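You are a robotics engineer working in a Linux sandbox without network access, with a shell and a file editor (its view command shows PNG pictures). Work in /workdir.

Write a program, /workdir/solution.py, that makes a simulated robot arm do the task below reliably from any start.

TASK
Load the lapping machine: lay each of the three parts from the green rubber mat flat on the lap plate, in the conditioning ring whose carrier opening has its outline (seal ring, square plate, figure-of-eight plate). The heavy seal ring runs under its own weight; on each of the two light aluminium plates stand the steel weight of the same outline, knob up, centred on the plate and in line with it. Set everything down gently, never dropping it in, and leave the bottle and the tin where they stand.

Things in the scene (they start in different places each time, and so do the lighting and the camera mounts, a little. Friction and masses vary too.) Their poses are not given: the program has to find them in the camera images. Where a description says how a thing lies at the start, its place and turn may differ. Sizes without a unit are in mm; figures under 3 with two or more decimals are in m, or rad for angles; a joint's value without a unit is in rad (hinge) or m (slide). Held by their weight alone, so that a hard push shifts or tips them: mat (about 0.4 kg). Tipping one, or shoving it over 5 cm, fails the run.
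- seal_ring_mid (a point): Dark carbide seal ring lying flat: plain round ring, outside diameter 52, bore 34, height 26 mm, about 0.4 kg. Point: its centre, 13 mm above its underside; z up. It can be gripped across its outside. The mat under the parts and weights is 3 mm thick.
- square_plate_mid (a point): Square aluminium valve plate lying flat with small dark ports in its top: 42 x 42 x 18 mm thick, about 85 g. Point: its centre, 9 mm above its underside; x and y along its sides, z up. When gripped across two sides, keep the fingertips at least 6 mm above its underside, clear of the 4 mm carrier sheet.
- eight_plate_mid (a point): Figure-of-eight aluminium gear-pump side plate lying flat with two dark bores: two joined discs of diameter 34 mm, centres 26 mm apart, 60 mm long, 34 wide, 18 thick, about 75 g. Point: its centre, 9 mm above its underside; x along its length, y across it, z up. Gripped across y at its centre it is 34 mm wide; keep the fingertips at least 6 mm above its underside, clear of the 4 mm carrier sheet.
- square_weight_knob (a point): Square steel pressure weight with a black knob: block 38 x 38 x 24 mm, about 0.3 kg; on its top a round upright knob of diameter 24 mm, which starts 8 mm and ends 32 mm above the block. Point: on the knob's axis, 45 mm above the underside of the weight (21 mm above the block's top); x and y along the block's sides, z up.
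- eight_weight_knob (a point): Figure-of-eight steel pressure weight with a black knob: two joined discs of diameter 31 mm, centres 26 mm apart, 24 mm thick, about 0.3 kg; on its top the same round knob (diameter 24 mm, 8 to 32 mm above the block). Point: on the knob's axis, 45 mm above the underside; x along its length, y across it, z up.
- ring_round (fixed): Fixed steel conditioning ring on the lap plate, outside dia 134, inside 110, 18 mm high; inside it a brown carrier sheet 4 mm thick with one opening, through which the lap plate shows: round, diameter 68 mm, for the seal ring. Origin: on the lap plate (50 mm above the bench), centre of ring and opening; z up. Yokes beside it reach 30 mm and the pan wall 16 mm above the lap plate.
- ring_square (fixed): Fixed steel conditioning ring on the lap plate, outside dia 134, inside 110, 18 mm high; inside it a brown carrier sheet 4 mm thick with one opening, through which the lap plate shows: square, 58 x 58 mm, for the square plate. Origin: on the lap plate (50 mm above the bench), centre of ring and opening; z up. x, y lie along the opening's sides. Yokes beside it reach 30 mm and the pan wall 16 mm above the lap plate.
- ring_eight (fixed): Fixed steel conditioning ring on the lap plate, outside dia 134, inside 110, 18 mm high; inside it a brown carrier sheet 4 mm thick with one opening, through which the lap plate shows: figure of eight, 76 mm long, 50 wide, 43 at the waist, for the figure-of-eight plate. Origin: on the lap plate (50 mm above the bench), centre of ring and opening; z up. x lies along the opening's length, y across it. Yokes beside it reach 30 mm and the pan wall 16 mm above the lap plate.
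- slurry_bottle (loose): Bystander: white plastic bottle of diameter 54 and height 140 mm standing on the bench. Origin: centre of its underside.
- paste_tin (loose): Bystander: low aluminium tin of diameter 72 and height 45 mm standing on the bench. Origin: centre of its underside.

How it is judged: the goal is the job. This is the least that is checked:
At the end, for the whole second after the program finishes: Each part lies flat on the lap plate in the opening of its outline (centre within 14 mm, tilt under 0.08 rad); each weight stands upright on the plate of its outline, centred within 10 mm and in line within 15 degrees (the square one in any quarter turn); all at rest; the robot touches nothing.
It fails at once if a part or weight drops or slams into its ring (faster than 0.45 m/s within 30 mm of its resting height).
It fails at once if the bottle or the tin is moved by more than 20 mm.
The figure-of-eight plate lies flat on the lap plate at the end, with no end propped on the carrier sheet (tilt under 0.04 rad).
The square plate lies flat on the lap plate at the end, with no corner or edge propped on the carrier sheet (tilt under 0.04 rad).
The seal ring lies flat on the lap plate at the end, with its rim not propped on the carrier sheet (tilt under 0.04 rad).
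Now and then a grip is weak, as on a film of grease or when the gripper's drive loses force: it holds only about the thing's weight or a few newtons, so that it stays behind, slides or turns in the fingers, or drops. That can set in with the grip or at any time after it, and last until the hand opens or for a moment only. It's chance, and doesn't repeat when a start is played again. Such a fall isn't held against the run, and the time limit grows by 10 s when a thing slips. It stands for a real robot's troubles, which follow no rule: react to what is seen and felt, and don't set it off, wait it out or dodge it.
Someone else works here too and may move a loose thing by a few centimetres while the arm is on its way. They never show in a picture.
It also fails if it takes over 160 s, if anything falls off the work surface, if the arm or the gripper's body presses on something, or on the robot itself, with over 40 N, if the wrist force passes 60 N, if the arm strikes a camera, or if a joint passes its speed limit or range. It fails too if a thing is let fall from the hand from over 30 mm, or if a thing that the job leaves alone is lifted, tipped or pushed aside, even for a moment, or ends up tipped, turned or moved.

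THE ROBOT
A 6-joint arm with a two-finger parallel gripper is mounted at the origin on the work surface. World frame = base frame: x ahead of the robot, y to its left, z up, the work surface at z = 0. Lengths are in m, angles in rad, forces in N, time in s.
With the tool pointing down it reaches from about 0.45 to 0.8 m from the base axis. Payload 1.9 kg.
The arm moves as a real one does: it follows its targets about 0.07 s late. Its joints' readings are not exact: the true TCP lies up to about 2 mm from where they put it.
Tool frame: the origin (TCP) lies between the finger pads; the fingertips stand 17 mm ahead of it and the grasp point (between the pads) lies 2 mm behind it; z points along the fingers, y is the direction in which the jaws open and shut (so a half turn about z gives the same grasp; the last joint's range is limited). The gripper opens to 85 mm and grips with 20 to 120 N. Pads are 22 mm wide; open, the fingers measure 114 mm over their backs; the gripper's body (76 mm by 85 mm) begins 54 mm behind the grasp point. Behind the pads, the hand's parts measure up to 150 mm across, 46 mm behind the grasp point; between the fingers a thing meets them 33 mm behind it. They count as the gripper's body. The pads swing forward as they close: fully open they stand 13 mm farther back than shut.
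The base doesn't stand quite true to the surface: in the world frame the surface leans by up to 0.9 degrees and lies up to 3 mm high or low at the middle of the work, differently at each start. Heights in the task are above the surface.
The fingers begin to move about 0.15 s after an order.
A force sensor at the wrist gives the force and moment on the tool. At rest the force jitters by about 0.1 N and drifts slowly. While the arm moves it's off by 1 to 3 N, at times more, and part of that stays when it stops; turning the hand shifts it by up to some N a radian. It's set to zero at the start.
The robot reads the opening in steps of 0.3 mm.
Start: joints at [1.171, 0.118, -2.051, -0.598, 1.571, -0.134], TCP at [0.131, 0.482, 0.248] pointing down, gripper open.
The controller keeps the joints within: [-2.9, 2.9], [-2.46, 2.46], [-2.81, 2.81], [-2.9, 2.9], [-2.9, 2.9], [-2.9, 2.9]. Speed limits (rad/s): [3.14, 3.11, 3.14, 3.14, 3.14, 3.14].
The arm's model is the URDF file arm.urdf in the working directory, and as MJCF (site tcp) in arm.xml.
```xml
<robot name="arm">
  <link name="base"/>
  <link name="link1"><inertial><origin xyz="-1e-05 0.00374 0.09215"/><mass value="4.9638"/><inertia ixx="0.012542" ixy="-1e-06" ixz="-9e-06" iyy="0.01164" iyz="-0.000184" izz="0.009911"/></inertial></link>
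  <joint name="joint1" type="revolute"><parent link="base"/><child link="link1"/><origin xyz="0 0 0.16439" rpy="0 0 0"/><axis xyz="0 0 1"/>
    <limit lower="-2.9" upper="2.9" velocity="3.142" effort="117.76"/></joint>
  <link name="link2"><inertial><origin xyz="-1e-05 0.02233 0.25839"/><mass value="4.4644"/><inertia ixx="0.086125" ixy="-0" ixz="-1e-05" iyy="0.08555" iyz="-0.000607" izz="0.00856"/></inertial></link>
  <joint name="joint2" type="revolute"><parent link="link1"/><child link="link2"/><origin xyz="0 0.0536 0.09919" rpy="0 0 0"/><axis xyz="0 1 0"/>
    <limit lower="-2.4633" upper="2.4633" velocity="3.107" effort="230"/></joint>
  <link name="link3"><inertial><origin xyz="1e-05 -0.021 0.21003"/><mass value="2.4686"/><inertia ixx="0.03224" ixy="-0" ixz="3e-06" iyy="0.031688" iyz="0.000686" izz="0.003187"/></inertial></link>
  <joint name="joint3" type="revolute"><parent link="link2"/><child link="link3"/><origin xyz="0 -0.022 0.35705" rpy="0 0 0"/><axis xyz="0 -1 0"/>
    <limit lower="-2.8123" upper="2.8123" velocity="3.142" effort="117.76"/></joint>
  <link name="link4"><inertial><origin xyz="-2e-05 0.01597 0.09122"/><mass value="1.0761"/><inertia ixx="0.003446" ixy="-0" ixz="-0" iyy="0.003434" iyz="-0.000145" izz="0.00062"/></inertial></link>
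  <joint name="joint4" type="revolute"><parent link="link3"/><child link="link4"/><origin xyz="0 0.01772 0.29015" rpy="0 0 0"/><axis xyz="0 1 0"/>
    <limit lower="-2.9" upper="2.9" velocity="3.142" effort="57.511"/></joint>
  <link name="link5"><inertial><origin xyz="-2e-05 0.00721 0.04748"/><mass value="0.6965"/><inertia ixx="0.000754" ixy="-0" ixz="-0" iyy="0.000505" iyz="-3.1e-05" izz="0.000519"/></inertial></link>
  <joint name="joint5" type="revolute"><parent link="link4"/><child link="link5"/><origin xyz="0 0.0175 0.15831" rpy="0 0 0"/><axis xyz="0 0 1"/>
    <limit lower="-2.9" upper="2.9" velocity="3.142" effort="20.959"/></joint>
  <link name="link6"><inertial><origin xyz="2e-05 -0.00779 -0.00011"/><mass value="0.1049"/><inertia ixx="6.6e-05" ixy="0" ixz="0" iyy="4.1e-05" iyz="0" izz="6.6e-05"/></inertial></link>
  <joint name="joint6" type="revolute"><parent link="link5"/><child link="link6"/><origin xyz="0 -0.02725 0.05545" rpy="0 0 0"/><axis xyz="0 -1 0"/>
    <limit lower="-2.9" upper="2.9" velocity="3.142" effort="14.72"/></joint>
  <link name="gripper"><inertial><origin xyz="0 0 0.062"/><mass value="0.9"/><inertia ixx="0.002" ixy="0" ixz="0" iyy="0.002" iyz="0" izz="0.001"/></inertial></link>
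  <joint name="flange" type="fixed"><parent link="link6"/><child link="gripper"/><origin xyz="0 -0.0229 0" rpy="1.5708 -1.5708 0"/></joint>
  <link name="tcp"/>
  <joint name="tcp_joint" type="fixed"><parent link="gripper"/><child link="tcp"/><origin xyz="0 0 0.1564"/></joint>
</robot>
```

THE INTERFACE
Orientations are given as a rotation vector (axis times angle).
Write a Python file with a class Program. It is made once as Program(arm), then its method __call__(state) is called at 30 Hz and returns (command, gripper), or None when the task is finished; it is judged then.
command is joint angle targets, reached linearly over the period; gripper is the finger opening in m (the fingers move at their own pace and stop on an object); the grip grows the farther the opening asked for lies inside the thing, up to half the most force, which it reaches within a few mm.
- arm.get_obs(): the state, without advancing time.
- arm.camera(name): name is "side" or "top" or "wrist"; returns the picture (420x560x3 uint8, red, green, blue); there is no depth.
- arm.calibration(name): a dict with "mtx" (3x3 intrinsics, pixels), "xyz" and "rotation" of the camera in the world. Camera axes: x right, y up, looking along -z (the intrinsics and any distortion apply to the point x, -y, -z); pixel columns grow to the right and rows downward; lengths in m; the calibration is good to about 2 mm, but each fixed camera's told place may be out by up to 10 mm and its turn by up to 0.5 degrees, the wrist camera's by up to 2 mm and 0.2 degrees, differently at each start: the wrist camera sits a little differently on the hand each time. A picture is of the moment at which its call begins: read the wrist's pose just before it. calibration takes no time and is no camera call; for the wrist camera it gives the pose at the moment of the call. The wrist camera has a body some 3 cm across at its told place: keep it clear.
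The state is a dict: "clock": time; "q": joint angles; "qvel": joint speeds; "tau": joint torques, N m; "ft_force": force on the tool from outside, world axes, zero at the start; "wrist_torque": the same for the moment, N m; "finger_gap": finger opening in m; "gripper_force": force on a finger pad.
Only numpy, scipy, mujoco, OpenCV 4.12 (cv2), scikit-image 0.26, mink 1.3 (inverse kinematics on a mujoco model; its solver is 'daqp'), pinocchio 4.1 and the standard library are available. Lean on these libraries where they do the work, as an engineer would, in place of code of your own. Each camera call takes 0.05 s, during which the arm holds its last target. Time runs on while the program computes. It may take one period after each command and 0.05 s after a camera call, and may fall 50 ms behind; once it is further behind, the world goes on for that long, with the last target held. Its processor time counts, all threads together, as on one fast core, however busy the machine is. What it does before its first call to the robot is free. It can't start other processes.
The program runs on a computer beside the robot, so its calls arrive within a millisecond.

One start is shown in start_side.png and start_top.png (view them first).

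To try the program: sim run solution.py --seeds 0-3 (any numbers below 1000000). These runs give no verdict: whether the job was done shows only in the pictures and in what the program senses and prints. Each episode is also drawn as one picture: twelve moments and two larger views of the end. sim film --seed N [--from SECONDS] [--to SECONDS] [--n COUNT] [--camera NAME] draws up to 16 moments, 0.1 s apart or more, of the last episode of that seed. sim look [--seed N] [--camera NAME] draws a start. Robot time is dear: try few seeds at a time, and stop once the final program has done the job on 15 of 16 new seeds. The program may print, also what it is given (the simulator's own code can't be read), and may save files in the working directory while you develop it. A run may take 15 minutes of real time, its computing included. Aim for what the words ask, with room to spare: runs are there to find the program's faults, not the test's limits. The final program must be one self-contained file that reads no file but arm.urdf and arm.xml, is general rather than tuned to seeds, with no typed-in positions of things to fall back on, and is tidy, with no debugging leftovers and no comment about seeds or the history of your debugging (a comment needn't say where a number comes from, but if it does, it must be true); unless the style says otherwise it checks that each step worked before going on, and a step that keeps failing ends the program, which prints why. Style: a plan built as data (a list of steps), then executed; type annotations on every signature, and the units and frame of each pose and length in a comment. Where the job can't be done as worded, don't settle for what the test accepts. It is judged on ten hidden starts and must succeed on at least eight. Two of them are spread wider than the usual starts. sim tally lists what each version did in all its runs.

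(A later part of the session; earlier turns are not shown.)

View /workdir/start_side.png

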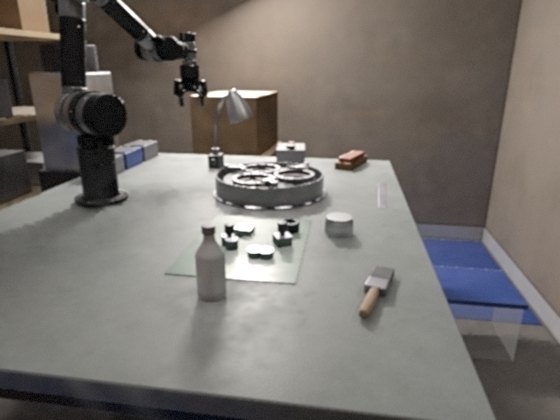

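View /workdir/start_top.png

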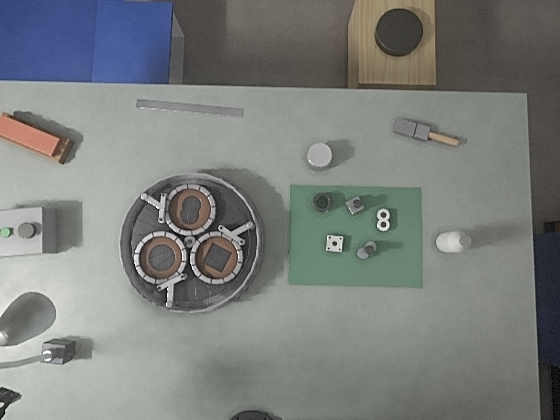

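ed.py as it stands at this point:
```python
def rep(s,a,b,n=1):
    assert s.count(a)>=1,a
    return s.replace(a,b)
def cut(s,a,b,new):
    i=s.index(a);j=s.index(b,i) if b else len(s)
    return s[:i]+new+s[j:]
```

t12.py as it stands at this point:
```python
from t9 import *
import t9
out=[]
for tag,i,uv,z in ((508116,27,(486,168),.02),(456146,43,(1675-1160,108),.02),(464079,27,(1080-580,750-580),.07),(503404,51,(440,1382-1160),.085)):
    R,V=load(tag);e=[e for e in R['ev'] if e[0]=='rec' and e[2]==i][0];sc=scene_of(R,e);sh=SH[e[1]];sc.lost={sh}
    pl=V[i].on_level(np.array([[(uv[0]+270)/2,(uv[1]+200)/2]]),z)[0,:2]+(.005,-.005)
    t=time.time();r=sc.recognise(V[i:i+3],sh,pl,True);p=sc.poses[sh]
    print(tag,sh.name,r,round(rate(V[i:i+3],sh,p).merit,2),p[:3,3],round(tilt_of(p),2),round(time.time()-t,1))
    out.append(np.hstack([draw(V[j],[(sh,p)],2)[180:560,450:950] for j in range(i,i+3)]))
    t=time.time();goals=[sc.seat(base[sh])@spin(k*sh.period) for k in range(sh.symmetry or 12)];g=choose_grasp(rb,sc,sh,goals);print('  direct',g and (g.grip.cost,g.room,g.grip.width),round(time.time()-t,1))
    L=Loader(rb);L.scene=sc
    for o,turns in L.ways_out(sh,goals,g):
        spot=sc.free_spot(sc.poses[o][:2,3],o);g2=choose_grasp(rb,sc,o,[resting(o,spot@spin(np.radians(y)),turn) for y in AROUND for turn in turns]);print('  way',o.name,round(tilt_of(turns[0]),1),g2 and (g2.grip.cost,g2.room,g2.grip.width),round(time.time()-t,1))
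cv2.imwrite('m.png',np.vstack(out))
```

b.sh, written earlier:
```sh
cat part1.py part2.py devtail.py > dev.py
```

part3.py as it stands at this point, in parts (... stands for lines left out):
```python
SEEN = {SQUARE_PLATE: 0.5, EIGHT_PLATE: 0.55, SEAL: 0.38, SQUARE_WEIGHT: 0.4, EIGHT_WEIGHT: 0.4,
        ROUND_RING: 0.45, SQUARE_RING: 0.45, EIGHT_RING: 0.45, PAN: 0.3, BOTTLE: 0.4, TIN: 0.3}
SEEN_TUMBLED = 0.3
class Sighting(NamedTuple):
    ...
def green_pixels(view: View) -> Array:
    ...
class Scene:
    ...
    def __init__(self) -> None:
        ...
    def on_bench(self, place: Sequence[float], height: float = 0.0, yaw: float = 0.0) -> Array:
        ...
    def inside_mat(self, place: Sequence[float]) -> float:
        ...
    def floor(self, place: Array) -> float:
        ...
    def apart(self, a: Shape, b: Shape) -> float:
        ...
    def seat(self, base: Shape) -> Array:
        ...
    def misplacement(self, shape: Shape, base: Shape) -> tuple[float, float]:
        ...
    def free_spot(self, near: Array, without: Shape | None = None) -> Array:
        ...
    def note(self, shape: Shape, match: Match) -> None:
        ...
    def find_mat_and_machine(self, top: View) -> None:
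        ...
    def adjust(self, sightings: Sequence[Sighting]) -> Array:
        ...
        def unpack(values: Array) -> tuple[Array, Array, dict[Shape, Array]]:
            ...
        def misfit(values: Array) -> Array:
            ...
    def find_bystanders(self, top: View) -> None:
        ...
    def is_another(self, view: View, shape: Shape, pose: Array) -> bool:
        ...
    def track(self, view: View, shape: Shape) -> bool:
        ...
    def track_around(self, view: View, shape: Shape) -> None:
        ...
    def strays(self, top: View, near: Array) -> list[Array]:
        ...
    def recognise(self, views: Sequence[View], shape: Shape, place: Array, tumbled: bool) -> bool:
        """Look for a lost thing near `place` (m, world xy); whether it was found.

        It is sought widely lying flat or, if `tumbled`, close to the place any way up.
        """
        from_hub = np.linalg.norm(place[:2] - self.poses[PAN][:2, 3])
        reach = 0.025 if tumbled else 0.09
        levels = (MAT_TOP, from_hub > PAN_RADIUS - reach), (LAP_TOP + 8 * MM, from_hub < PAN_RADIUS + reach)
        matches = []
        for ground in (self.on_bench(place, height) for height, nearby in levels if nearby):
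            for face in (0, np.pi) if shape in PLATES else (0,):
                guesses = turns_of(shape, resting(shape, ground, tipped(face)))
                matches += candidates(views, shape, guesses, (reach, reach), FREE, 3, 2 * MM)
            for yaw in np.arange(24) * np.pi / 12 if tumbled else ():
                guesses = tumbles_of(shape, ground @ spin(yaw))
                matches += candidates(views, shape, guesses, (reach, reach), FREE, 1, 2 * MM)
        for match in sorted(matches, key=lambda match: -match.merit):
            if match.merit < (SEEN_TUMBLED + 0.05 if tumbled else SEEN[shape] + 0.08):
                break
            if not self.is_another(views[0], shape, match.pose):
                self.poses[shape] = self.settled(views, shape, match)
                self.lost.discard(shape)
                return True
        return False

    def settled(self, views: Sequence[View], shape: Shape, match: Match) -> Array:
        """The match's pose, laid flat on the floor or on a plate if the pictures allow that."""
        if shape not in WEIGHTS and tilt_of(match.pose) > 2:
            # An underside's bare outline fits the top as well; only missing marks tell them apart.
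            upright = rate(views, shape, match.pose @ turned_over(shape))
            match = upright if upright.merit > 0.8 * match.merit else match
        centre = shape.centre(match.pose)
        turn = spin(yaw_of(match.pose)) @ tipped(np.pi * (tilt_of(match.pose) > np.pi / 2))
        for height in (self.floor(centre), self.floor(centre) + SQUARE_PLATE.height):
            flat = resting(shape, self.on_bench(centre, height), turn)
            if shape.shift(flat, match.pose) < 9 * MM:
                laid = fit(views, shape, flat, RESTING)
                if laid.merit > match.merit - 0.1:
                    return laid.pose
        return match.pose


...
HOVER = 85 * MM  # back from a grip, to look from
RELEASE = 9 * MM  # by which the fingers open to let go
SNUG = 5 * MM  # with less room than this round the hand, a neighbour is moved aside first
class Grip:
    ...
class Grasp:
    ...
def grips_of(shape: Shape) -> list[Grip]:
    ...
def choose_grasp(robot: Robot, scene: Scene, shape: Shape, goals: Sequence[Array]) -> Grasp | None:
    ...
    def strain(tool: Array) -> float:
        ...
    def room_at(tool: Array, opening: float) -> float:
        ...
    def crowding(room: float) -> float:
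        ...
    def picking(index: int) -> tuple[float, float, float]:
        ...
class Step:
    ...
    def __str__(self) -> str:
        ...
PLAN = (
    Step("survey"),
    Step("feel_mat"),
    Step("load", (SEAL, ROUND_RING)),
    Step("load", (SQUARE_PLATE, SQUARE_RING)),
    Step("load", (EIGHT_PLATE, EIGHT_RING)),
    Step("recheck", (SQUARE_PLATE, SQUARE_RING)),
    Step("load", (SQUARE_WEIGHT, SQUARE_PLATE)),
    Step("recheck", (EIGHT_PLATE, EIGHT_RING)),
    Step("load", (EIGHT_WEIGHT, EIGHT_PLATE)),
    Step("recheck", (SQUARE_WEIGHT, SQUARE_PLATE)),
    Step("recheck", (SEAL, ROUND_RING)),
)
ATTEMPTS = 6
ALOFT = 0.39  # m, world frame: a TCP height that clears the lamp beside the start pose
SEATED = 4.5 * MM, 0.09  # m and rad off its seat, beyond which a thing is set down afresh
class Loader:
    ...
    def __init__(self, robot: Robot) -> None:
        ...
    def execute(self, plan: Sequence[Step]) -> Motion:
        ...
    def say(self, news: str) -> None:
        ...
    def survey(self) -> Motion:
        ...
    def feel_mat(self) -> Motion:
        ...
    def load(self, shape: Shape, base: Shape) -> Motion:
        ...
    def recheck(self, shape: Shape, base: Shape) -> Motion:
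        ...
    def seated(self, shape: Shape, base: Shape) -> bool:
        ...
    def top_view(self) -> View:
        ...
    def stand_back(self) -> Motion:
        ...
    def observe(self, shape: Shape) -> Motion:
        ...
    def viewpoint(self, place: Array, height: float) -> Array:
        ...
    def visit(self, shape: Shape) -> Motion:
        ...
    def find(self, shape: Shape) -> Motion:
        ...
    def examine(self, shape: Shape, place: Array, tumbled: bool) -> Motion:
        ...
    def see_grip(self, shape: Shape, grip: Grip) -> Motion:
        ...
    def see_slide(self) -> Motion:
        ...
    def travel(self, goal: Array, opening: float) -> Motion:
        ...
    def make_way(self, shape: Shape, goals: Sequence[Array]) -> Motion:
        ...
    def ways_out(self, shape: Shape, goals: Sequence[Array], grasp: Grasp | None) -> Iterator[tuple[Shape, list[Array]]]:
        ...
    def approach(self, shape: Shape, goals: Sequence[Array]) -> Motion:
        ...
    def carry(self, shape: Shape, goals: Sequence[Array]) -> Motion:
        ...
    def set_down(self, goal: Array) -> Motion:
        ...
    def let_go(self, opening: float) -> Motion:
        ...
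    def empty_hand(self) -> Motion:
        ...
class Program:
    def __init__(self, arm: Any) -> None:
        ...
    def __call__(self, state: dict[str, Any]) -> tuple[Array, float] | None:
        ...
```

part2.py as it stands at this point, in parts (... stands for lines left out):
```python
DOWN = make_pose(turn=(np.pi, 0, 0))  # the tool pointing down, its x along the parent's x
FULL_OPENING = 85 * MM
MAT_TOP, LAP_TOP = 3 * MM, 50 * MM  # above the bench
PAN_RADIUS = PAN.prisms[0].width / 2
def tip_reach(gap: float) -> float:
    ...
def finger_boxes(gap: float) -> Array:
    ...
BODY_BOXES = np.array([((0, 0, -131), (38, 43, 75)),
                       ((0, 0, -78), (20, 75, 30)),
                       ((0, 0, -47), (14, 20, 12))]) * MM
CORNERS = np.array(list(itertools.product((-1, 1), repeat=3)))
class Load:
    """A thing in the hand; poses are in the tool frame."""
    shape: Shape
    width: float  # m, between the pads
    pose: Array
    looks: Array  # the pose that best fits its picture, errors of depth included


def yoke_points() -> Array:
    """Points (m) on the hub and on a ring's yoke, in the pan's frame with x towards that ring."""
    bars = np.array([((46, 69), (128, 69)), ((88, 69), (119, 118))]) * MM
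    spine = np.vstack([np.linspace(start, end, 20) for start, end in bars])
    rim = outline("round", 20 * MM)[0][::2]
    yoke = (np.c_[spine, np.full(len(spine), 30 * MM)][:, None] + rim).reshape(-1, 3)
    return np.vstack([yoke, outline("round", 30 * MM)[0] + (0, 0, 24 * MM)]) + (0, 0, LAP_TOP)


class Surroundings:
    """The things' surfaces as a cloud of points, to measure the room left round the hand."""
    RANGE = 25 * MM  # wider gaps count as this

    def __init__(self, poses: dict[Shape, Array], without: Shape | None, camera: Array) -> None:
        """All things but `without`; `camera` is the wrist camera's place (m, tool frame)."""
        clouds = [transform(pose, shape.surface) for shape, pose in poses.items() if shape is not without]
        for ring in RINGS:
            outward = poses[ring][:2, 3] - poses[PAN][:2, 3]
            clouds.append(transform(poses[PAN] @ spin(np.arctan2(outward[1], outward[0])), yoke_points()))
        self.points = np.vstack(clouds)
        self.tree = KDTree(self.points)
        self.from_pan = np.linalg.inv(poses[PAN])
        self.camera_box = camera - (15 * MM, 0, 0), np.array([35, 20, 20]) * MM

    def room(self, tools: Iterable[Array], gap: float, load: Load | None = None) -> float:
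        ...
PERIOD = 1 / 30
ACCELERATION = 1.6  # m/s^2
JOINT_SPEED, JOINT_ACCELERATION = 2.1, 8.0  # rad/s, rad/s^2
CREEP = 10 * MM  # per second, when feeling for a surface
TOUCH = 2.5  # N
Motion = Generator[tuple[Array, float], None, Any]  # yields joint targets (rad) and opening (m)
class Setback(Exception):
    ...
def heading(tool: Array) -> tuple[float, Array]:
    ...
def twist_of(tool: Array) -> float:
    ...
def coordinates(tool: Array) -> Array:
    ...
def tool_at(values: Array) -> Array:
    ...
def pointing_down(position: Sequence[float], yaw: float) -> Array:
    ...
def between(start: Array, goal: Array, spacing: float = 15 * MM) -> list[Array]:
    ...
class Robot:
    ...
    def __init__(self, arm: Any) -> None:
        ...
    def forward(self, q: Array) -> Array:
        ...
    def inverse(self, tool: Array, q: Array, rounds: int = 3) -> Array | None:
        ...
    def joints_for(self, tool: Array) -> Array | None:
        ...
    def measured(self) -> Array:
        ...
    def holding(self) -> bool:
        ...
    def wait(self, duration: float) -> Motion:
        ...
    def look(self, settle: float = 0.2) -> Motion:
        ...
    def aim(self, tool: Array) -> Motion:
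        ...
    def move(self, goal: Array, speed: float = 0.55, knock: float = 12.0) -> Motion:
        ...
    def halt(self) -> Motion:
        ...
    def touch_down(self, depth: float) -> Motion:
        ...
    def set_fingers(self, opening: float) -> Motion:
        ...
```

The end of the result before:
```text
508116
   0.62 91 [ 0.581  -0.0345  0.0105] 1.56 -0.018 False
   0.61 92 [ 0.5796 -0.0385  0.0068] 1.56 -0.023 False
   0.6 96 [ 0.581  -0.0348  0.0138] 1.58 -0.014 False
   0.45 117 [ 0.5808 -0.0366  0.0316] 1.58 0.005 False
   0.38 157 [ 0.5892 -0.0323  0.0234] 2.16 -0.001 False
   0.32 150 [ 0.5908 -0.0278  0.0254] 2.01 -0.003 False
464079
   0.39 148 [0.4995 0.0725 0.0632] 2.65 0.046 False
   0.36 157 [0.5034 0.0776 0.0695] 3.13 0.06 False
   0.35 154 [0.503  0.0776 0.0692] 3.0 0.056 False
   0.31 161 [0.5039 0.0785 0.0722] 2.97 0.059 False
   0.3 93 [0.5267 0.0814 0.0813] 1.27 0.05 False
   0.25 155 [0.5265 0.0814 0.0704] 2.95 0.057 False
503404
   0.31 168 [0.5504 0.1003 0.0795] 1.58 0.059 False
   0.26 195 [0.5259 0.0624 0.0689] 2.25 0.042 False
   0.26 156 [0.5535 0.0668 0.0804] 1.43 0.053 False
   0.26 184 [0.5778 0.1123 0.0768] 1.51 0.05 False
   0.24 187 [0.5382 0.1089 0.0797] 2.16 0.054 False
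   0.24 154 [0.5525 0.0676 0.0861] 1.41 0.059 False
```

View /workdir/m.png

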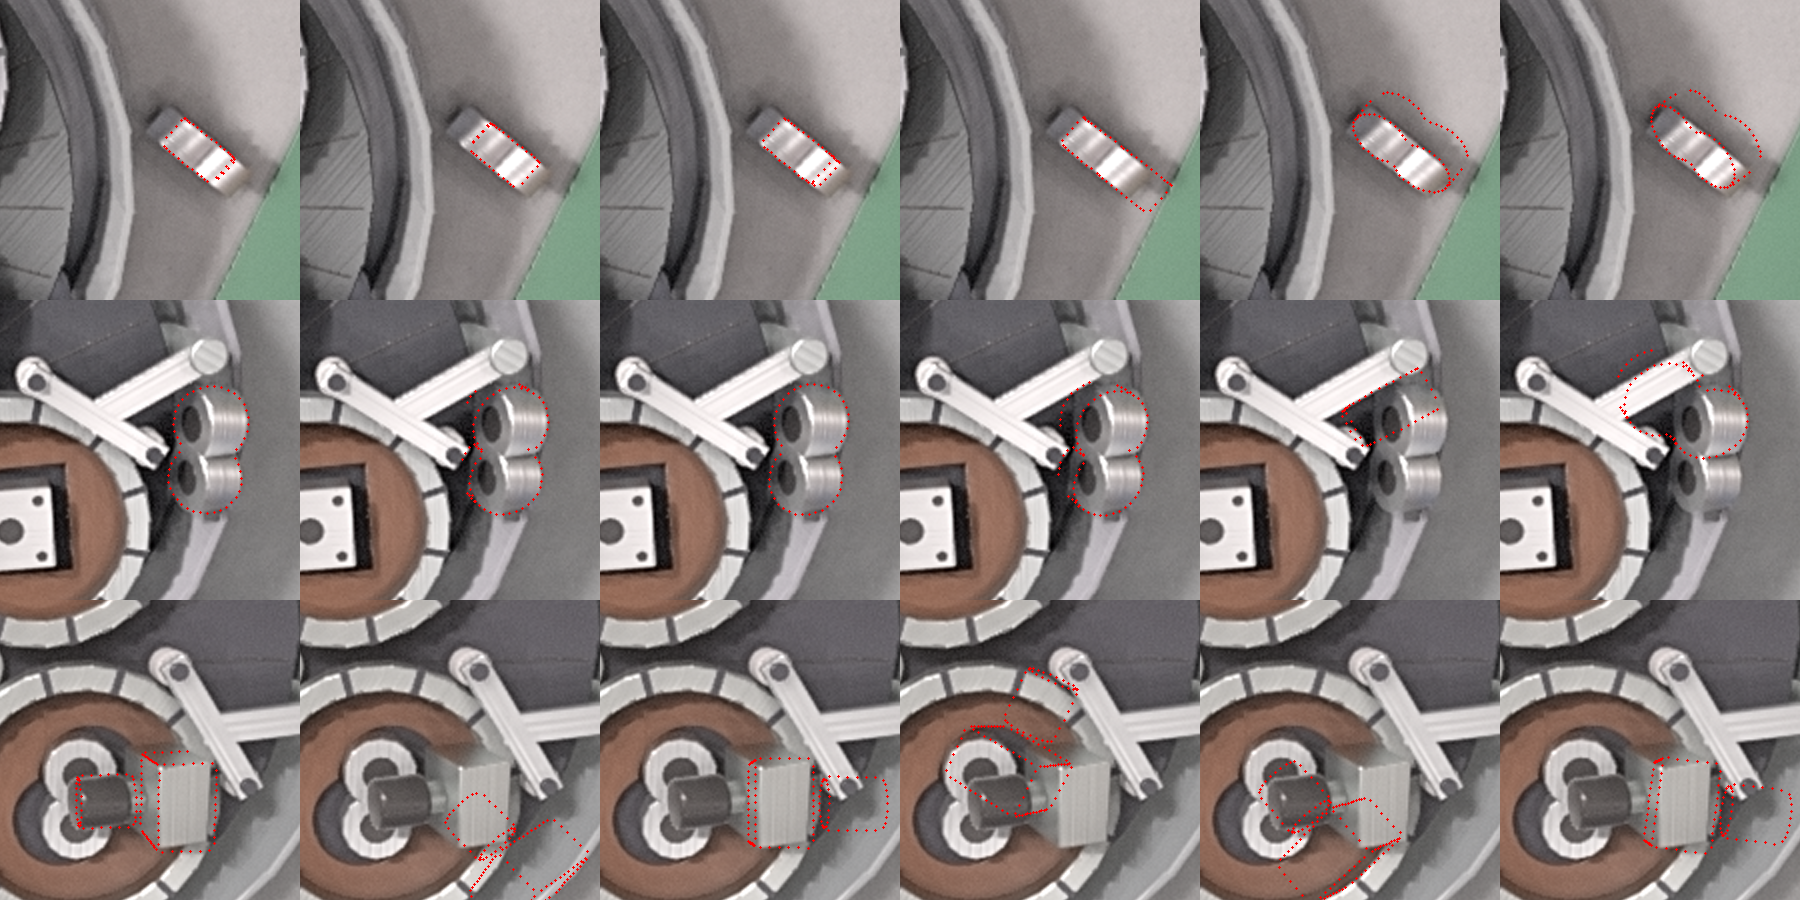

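```bash
cd /workdir; python3 - <<'E'
from ed import *
s=open('part3.py').read()
s=cut(s,"        matches = []\n        for ground","    def settled",'''        leans = [0] + [np.pi] * (shape in PLATES) + [np.pi / 2] * tumbled
        groups = []
        for ground in (self.on_bench(place, height) for height, nearby in levels if nearby):
            groups += [(turns_of(shape, resting(shape, ground, tipped(lean))), 3) for lean in leans]
            if tumbled:
                groups += [(tumbles_of(shape, ground @ spin(yaw)), 1) for yaw in np.arange(20) * np.pi / 10]

        def likeliest(matches: Iterable[Match], count: int) -> list[Match]:
            ranked = sorted(matches, key=lambda match: -match.merit)
            return list(itertools.islice((m for m in ranked if self.possible(views[0], shape, m.pose)), count))

        best = likeliest((match for guesses, count in groups
                          for match in candidates(views, shape, guesses, (reach, reach), FREE, count, 2 * MM)), 3)
        for count in (1, 1) if tumbled else ():
            best = likeliest(best + [jolted for match in best for jolted in refits(views, shape, match.pose)], count)
        if not best or best[0].merit < (SEEN_TUMBLED + 0.03 if tumbled else SEEN[shape] + 0.08):
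            return False
        self.poses[shape] = self.settled(views, shape, best[0])
        self.lost.discard(shape)
        return True

    def possible(self, view: View, shape: Shape, pose: Array) -> bool:
        """Whether the pose is neither sunk into the bench, nor in mid-air, nor another thing's."""
        centre = shape.centre(pose)
        lowest = transform(pose, shape.hull)[:, 2].min() - self.on_bench(centre)[2, 3]
        return -8 * MM < lowest < self.floor(centre) + 0.04 and not self.is_another(view, shape, pose)

''')
open('part3.py','w').write(s)
s=open('part1.py').read()
s+='''

def refits(views: Sequence[View], shape: Shape, pose: Array) -> list[Match]:
    """Free fits begun a little off `pose` in each direction, to get out of a false optimum."""
    jolts = np.diag([6 * MM, 6 * MM, 12 * MM, 0.25, 0.25, 0.2])
    middle = make_pose((0, 0, shape.height / 2))
    return [fit(views, shape, nudged(pose @ middle, jolt) @ np.linalg.inv(middle), FREE, (7, 4, 2))
            for jolt in (*jolts, *-jolts)]
'''
open('part1.py','w').write(s)
E
OMP_NUM_THREADS=1 python3 t12.py
```

View /workdir/m.png

```text
508116 figure-of-eight plate True 0.6 [ 0.5733 -0.0295  0.0175] 1.58 12.5
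  direct None 0.3
  way figure-of-eight plate 0.0 None 0.7
  way figure-of-eight plate 1.6 (np.float64(6.570796326794897), 0.005340036958560855, 0.018000000000000002) 1.2
  way figure-of-eight plate 3.1 None 1.5
456146 figure-of-eight plate True 0.64 [ 0.5731 -0.0777  0.0169] 1.46 8.5
  direct None 0.1
  way figure-of-eight plate 0.0 None 0.3
  way figure-of-eight plate 1.6 (np.float64(5.0), 0.02229658937475149, 0.018000000000000002) 0.6
  way figure-of-eight plate 3.1 None 0.8
464079 figure-of-eight plate True 0.49 [0.5282 0.0844 0.0536] 1.85 14.4
  direct None 0.1
  way figure-of-eight plate 0.0 None 0.5
  way figure-of-eight plate 1.6 None 1.2
  way figure-of-eight plate 3.1 None 1.8
503404 square weight True 0.48 [0.5567 0.0771 0.0721] 1.35 6.7
  direct (np.float64(3.141592653589793), 0.003998267195355598, 0.024) 0.2
  way square weight 0.0 (np.float64(3.141592653589793), 0.0039982671953556126, 0.024) 0.5
```

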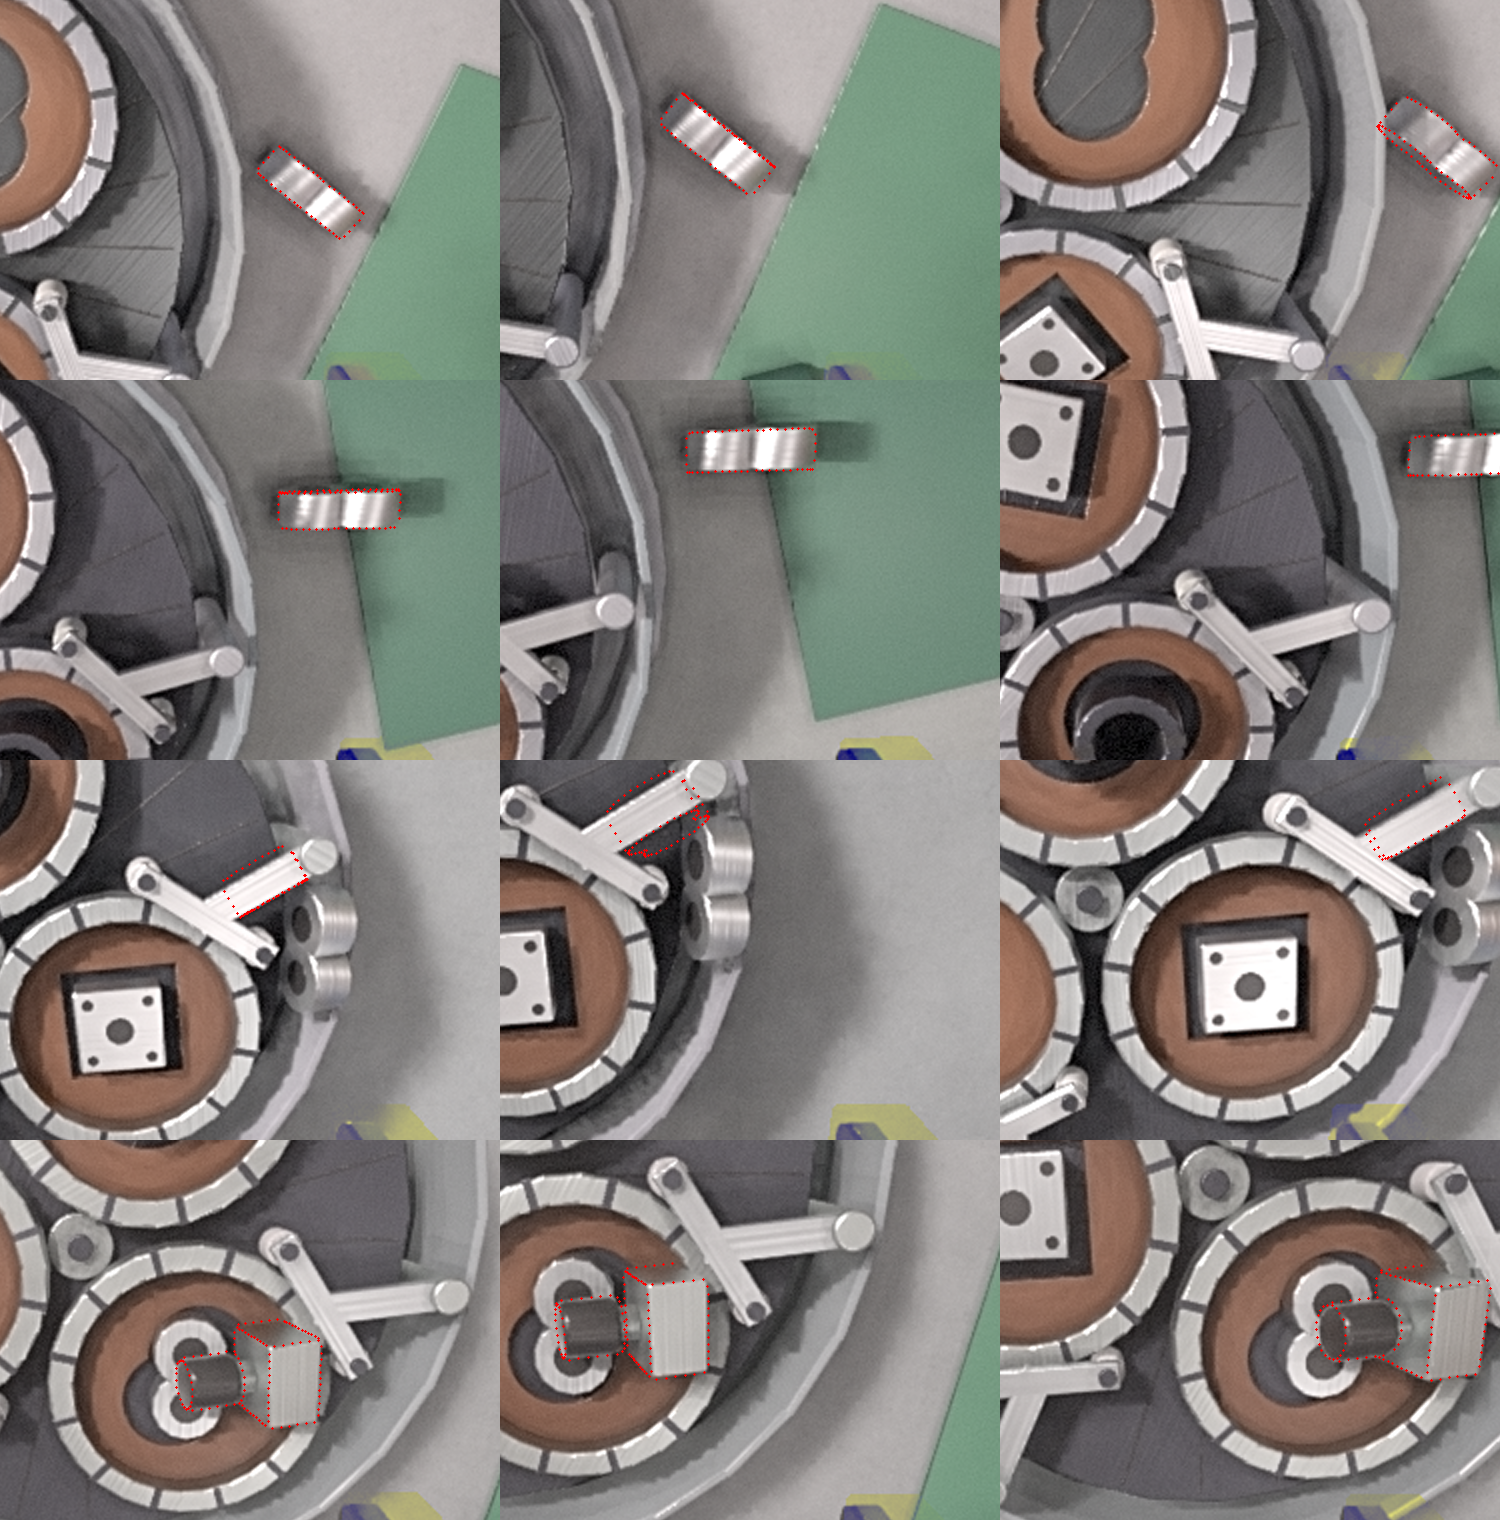

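```bash
cd /workdir; python3 - <<'E'
from ed import *
s=open('part3.py').read()
s=cut(s,"    def possible(","    def settled",'''    def possible(self, view: View, shape: Shape, pose: Array) -> bool:
        """Whether the pose is not sunk into the bench or a yoke, in mid-air, or another thing's."""
        centre = shape.centre(pose)
        lowest = transform(pose, shape.hull)[:, 2].min() - self.on_bench(centre)[2, 3]
        yokes = transform(np.linalg.inv(pose), yoke_points(self.poses))
        body = shape.prisms[0]
        sunk = np.abs(yokes - (0, 0, body.high / 2)) < 0.35 * np.array([body.width, body.width, body.high])
        return (-8 * MM < lowest < self.floor(centre) + 0.04 and not sunk.all(axis=1).any()
                and not self.is_another(view, shape, pose))

''')
open('part3.py','w').write(s)
s=open('part2.py').read()
s=cut(s,"def yoke_points","class Surroundings",'''def yoke_points(poses: dict[Shape, Array]) -> Array:
    """Points (m, world frame) on the machine's hub and on the yoke beside each ring."""
    # The yoke's two bars (m), measured in pictures: from the hub, with x towards its ring.
    bars = np.array([((46, 69), (128, 69)), ((88, 69), (119, 118))]) * MM
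    spine = np.vstack([np.linspace(start, end, 20) for start, end in bars])
    yoke = np.c_[spine, np.full(len(spine), 30 * MM)][:, None] + outline("round", 20 * MM)[0][::2]
    points = np.vstack([*yoke, outline("round", 30 * MM)[0] + (0, 0, 24 * MM)]) + (0, 0, LAP_TOP)
    outwards = [poses[ring][:2, 3] - poses[PAN][:2, 3] for ring in RINGS]
    return np.vstack([transform(poses[PAN] @ spin(np.arctan2(y, x)), points) for x, y in outwards])


''')
s=cut(s,"        for ring in RINGS:\n            outward =","        self.tree","        self.points = np.vstack([*clouds, yoke_points(poses)])\n")
open('part2.py','w').write(s)
E
mv d/run_* old/; sh b.sh; (cat dev.py; echo "SALT=0;SPAN=(.13,.33);WHO=[0,1,2,3,4];NDROP=2"; cat inject.py) > inj.py; sim run inj.py --seeds 10-13 > o5.txt; grep -v -E "track.*True|note|printed|drawn|held.*False" o5.txt|uniq; grep MOVED o5.txt
```

```text
seed 10: ran (117.79 s, 13.81 s of it while the program computed)
  peaks (forces smoothed over 0.04 s; joint_speed as a share of its limit): {'wrist_N': 9.45, 'joint_speed': 0.68}
    tag 508116
       18.6 touch True sunk 7.6 of 19 [-4.6  1.1  8.3]
       19.3 grasp seal ring open 70 room 25.0 cost 0.0 w 52
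       23.8 grip v11 seal ring s=0.69 [-0.8 -0.3  1.5] 0.0
       28.9 touch True sunk 6.7 of 13 [-0.9 -0.3  4.7]
     30.1 s: the seal ring is 1.3 mm and 0.0 degrees off its seat
       30.1 grasp square plate open 60 room 25.0 cost 0.0 w 42
       35.5 grip v18 square plate s=0.84 [-0.3 -0.1  0.4] -0.1
       40.6 touch True sunk 7.3 of 13 [-1.8 -0.3 10.7]
     41.8 s: the square plate is 1.4 mm and 0.1 degrees off its seat
       41.8 grasp figure-of-eight plate open 52 room 12.4 cost 0.0 w 34
       47.4 grip v25 figure-of-eight plate s=0.85 [-0.1 -0.2 -0.6] -0.1
       49.1 INJECT figure-of-eight plate 0.2550648116986719
       49.3 WEAK 16.079700887203217 0.033768
     49.7 s: load figure-of-eight plate -> eight ring, attempt 1: the figure-of-eight plate slipped out of the fingers
       53.3 recognise [27, 28, 29] figure-of-eight plate False [558.9  69.8] False 0.0 [558.9  69.8  53.1]
       62.9 recognise [31, 32, 33] figure-of-eight plate True [569.8 -73.9] True 0.88 [573.9 -65.4  20.3]
     62.9 s: found the figure-of-eight plate, tilted by 180 degrees
       62.9 grasp figure-of-eight plate None
       62.9 grasp figure-of-eight plate open 78 room 25.0 cost 8.1 w 60
     62.9 s: moving the figure-of-eight plate to a free spot on the mat first
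       62.9 grasp figure-of-eight plate open 78 room 25.0 cost 8.1 w 60
     73.4 s: load figure-of-eight plate -> eight ring, attempt 2: the fingers did not close squarely on the figure-of-eight plate
       76.9 recognise [37, 38, 39] figure-of-eight plate False [573.4 -66.6] True 0.86 [573.5 -65.8  20.3]
     76.9 s: found the figure-of-eight plate, tilted by 180 degrees
       76.9 grasp figure-of-eight plate None
       76.9 grasp figure-of-eight plate open 78 room 25.0 cost 8.1 w 60
     76.9 s: moving the figure-of-eight plate to a free spot on the mat first
       76.9 grasp figure-of-eight plate open 78 room 25.0 cost 8.1 w 60
     84.5 s: load figure-of-eight plate -> eight ring, attempt 3: the fingers did not close squarely on the figure-of-eight plate
       88.0 recognise [43, 44, 45] figure-of-eight plate False [573.4 -66.7] True 0.86 [573.6 -65.9  20.3]
     88.0 s: found the figure-of-eight plate, tilted by 180 degrees
       88.0 grasp figure-of-eight plate None
       88.0 grasp figure-of-eight plate open 78 room 25.0 cost 8.1 w 60
     88.0 s: moving the figure-of-eight plate to a free spot on the mat first
       88.0 grasp figure-of-eight plate open 78 room 25.0 cost 8.1 w 60
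     95.0 s: load figure-of-eight plate -> eight ring, attempt 4: the fingers did not close squarely on the figure-of-eight plate
       98.6 recognise [49, 50, 51] figure-of-eight plate False [573.5 -66.7] True 0.86 [573.6 -65.9  20.3]
     98.6 s: found the figure-of-eight plate, tilted by 180 degrees
       98.6 grasp figure-of-eight plate None
       98.6 grasp figure-of-eight plate open 78 room 25.0 cost 8.1 w 60
     98.6 s: moving the figure-of-eight plate to a free spot on the mat first
       98.6 grasp figure-of-eight plate open 78 room 25.0 cost 8.1 w 60
    105.6 s: load figure-of-eight plate -> eight ring, attempt 5: the fingers did not close squarely on the figure-of-eight plate
      109.2 recognise [55, 56, 57] figure-of-eight plate False [573.6 -66.7] True 0.86 [573.7 -66.   20.3]
    109.2 s: found the figure-of-eight plate, tilted by 180 degrees
      109.2 grasp figure-of-eight plate None
      109.2 grasp figure-of-eight plate open 78 room 25.0 cost 8.1 w 60
    109.2 s: moving the figure-of-eight plate to a free spot on the mat first
      109.2 grasp figure-of-eight plate open 78 room 25.0 cost 8.1 w 60
    116.4 s: load figure-of-eight plate -> eight ring, attempt 6: the fingers did not close squarely on the figure-of-eight plate
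    116.4 s: stopped, because 'load figure-of-eight plate -> eight ring' failed 6 times
    bench [-3.6  5.5  4.8] mount [ 0.9  0.8 -0.7] top [ 2.4 -1.1 -0. ]
seed 11: ran (98.51 s, 5.79 s of it while the program computed)
  peaks (forces smoothed over 0.04 s; joint_speed as a share of its limit): {'wrist_N': 10.21, 'joint_speed': 0.66}
    tag 456146
       19.2 touch True sunk 10.1 of 19 [-3.9  2.2  9.9]
       19.9 grasp seal ring open 70 room 25.0 cost 0.0 w 52
       24.1 grip v11 seal ring s=0.54 [-2.9 -1.5  4.2] 0.0
       28.2 touch True sunk 6.4 of 13 [-1.6  0.2  4.5]
     29.4 s: the seal ring is 1.6 mm and 0.0 degrees off its seat
       29.4 grasp square plate open 60 room 25.0 cost 0.0 w 42
       33.7 grip v18 square plate s=0.79 [-1.1 -1.3  3. ] 0.4
       35.2 INJECT square plate 0.17003107963362002
       35.4 WEAK 17.049281895160675 0.04154
     35.7 s: load square plate -> square ring, attempt 1: the square plate slipped out of the fingers
       39.1 recognise [20, 21, 22] square plate False [629.2 124. ] True 0.77 [629.7 130.   46.7]
     39.1 s: found the square plate, tilted by 0 degrees
       39.1 grasp square plate open 54 room 6.5 cost 0.0 w 42
       43.3 grip v26 square plate s=0.80 [-1.6 -1.3  2.3] 0.9
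       46.2 touch True sunk 7.4 of 13 [-1.5 -0.1  8.1]
     47.5 s: the square plate is 1.1 mm and 1.4 degrees off its seat
       47.5 grasp figure-of-eight plate open 52 room 25.0 cost 0.0 w 34
       52.3 grip v33 figure-of-eight plate s=0.82 [ 0.  -1.5  0.6] 0.7
       54.0 INJECT figure-of-eight plate 0.31241533224573914
       54.2 WEAK 18.185610473155975 0.0335
     54.6 s: load figure-of-eight plate -> eight ring, attempt 1: the figure-of-eight plate slipped out of the fingers
       58.4 recognise [35, 36, 37] figure-of-eight plate False [572.2  22.6] True 0.82 [561.3 -66.9  -2.5]
     58.4 s: found the figure-of-eight plate, tilted by 0 degrees
       58.4 grasp figure-of-eight plate open 52 room 15.8 cost 0.0 w 34
       63.3 grip v41 figure-of-eight plate s=0.73 [-1.4 -1.3  1.9] 0.5
       67.8 touch True sunk 7.6 of 13 [-1.5 -0.   7.2]
     69.0 s: the figure-of-eight plate is 2.7 mm and 0.5 degrees off its seat
       70.3 grasp square weight open 42 room 25.0 cost 0.0 w 24
       75.9 grip v49 square weight s=0.48 [-2.9 -0.9  4.6] 2.0
       80.7 touch True sunk 6.0 of 13 [-1.1  0.3  2.4]
     82.0 s: the square weight is 1.8 mm and 0.2 degrees off its seat
       83.2 grasp figure-of-eight weight open 42 room 25.0 cost 0.0 w 24
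       88.6 grip v57 figure-of-eight weight s=0.58 [-1.1 -1.5  3.1] -1.2
       93.6 touch True sunk 6.5 of 13 [-1.7  0.1  4.9]
     94.8 s: the figure-of-eight weight is 1.8 mm and 0.6 degrees off its seat
       96.0 track v61 seal ring False s=0.26 vis=0.51 [0. 0.] 
     97.0 s: the machine is loaded
    bench [ 2.9 -5.3 -4.4] mount [ 1.6 -2.3  0.6] top [11.7 -0.7 -0. ]
seed 12: ran (69.8 s, 11.68 s of it while the program computed)
  peaks (forces smoothed over 0.04 s; joint_speed as a share of its limit): {'wrist_N': 11.09, 'joint_speed': 0.66}
    tag 464079
       18.8 touch True sunk 8.1 of 19 [-4.3  4.2  9.2]
       19.4 grasp seal ring open 70 room 21.4 cost 0.0 w 52
       23.7 grip v11 seal ring s=0.47 [ 0.1 -0.5  0.6] 0.0
       28.2 touch True sunk 7.0 of 13 [-1.3 -0.1  2. ]
     29.5 s: the seal ring is 1.4 mm and 0.0 degrees off its seat
       29.5 grasp square plate open 60 room 25.0 cost 0.0 w 42
       34.2 grip v18 square plate s=0.77 [-0.3 -0.3  0.3] 0.6
       39.1 touch True sunk 10.0 of 13 [-1.5 -0.2  7.8]
     40.4 s: the square plate is 2.6 mm and 0.6 degrees off its seat
       40.4 grasp figure-of-eight plate open 52 room 25.0 cost 0.0 w 34
       45.8 grip v25 figure-of-eight plate s=0.84 [ 0.5 -0.5 -1.3] 0.0
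       48.1 INJECT figure-of-eight plate 0.2707055024569177
       48.3 WEAK 17.93621152639389 0.0335
     48.7 s: load figure-of-eight plate -> eight ring, attempt 1: the figure-of-eight plate slipped out of the fingers
       52.4 recognise [27, 28, 29] figure-of-eight plate False [529.5 133.4] False -0.03 [529.5 133.4  51.6]
       61.2 recognise [31, 32, 33] figure-of-eight plate True [502.4  67.6] True 0.63 [509.4  81.6  70.2]
     61.2 s: found the figure-of-eight plate, tilted by 101 degrees
       61.2 grasp figure-of-eight plate None
     61.2 s: load figure-of-eight plate -> eight ring, attempt 2: there is no room to grip the figure-of-eight plate
       61.2 grasp figure-of-eight plate None
     61.2 s: load figure-of-eight plate -> eight ring, attempt 3: there is no room to grip the figure-of-eight plate
       61.2 grasp figure-of-eight plate None
     61.2 s: load figure-of-eight plate -> eight ring, attempt 4: there is no room to grip the figure-of-eight plate
       61.2 grasp figure-of-eight plate None
     61.2 s: load figure-of-eight plate -> eight ring, attempt 5: there is no room to grip the figure-of-eight plate
       61.2 grasp figure-of-eight plate None
     61.2 s: load figure-of-eight plate -> eight ring, attempt 6: there is no room to grip the figure-of-eight plate
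     61.2 s: stopped, because 'load figure-of-eight plate -> eight ring' failed 6 times
    bench [ 2.1 -3.2  0.9] mount [-1.  -0.6 -0.4] top [ 0.4 -8.6 -0. ]
seed 13: stopped at 155.16 s: the program stopped with an error, or used up its computing time (155.16 s, 14.03 s of it while the program computed)
  peaks (forces smoothed over 0.04 s; joint_speed as a share of its limit): {'wrist_N': 8.93, 'joint_speed': 0.74}
    tag 503404
       18.1 touch True sunk 13.4 of 19 [-2.1  3.1  6.1]
       18.8 grasp seal ring open 70 room 25.0 cost 0.0 w 52
       22.6 grip v11 seal ring s=0.54 [-0.3 -1.3  1.2] 0.0
       27.2 touch True sunk 6.3 of 13 [-0.5  0.   2. ]
     28.5 s: the seal ring is 0.8 mm and 0.0 degrees off its seat
       28.5 grasp square plate open 60 room 25.0 cost 0.0 w 42
       33.0 grip v18 square plate s=0.80 [-1.2 -1.   1.6] 0.7
       37.9 touch True sunk 6.9 of 13 [-0.7  0.   6.5]
     39.1 s: the square plate is 1.4 mm and 1.4 degrees off its seat
       39.1 grasp figure-of-eight plate open 52 room 25.0 cost 0.0 w 34
       44.1 grip v25 figure-of-eight plate s=0.83 [-0.9 -1.2  1.5] 0.0
       48.4 touch True sunk 5.8 of 13 [-0.9  0.2  9. ]
     49.7 s: the figure-of-eight plate is 1.5 mm and 0.2 degrees off its seat
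       51.0 grasp square weight open 42 room 25.0 cost 0.0 w 24
       56.7 grip v33 square weight s=0.70 [-1.5 -1.4  3.6] -0.1
       58.8 INJECT square weight 0.21374015426703635
       59.0 WEAK 9.226520955562592 0.023584
     59.4 s: load square weight -> square plate, attempt 1: the square weight slipped out of the fingers
       62.9 recognise [35, 36, 37] square weight False [557.3 144.5] False 0.03 [557.3 144.5  50.3]
       71.2 recognise [39, 40, 41] square weight True [550.   83.3] True 0.53 [562.3  85.5  79. ]
     71.2 s: found the square weight, tilted by 88 degrees
       71.2 grasp square weight open 42 room 4.8 cost 3.1 w 24
     71.2 s: moving the square weight to a free spot on the mat first
       71.2 grasp square weight open 42 room 4.8 cost 3.1 w 24
       77.5 track v44 figure-of-eight plate False s=0.50 vis=0.83 [0. 0.] 
       79.3 grip v45 square weight s=0.50 [-0.3 -0.8  0. ] 0.5
       84.2 touch True sunk 6.9 of 13 [0.1 0.5 6.1]
       87.1 grasp square weight open 42 room 25.0 cost 0.0 w 24
       91.3 grip v51 square weight s=0.71 [-1.8 -1.   4.1] 0.1
       95.9 touch True sunk 5.7 of 13 [-0.1  0.2  1.1]
     97.1 s: the square weight is 1.5 mm and 0.9 degrees off its seat
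       98.4 grasp figure-of-eight plate open 52 room 9.2 cost 0.0 w 34
      101.9 grip v59 figure-of-eight plate s=0.82 [ 0.9 -1.2 -1.1] 0.9
      105.5 touch True sunk 7.6 of 13 [-0.7 -0.1  8.6]
    106.8 s: the figure-of-eight plate is 2.2 mm and 1.5 degrees off its seat
      106.8 grasp figure-of-eight weight open 42 room 25.0 cost 0.0 w 24
      File "/workdir/inj.py", line 1608, in __call__
        r=super().__call__(st);L=s.robot.load
      File "/workdir/inj.py", line 1597, in __call__
        if r is None: s.save()
                      ~~~~~~^^
      File "/workdir/inj.py", line 1587, in save
        pickle.dump(REC,open(f'd/run_{s.tag}.pk','wb'))
        ~~~~~~~~~~~^^^^^^^^^^^^^^^^^^^^^^^^^^^^^^^^^^^^
    OSError: [Errno 27] File too large
     [-0.2  0.2] 
      111.7 grip v66 figure-of-eight weight s=0.62 [-1.1 -1.   2.1] -1.5
      113.5 INJECT figure-of-eight weight 0.2684783807971204
      113.6 WEAK 8.61509084701538 0.023584
    114.0 s: load figure-of-eight weight -> figure-of-eight plate, attempt 1: the figure-of-eight weight slipped out of the fingers
      117.5 recognise [68, 69, 70] figure-of-eight weight False [529.7  87.4] False 0.07 [529.7  87.4  50.2]
      125.9 recognise [72, 73, 74] figure-of-eight weight True [533.8  41.2] True 0.49 [531.3  28.1  60.2]
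    125.9 s: found the figure-of-eight weight, tilted by 55 degrees
      125.9 grasp figure-of-eight weight open 42 room 2.5 cost 3.1 w 24
    125.9 s: moving the figure-of-eight weight to a free spot on the mat first
      125.9 grasp figure-of-eight weight open 42 room 2.5 cost 3.1 w 24
      136.7 grip v78 figure-of-eight weight s=0.47 [ 0.4 -1.3 -1.4] -0.1
      141.2 touch True sunk 5.2 of 13 [-1.4  0.3  3.9]
      143.6 grasp figure-of-eight weight open 42 room 25.0 cost 0.0 w 24
      147.5 grip v84 figure-of-eight weight s=0.64 [-1.2 -0.9  2.3] -0.8
      151.6 touch True sunk 6.2 of 13 [-0.4  0.1  4.8]
      152.9 track v87 seal ring False s=0.62 vis=0.51 [0. 0.] 
    152.9 s: the figure-of-eight weight is 2.8 mm and 1.5 degrees off its seat
    155.1 s: the machine is loaded
    bench [ 1.7  1.4 -0.9] mount [-0.5 -2.5  2.2] top [-5.8 -7.  -0. ]
4 run
       51.0 track v30 tin True s=0.51 vis=1.00 [ 4.4 -3.6] MOVED
       97.1 track v54 figure-of-eight plate True s=0.80 vis=0.70 [-5.6 -0.9] MOVED
```

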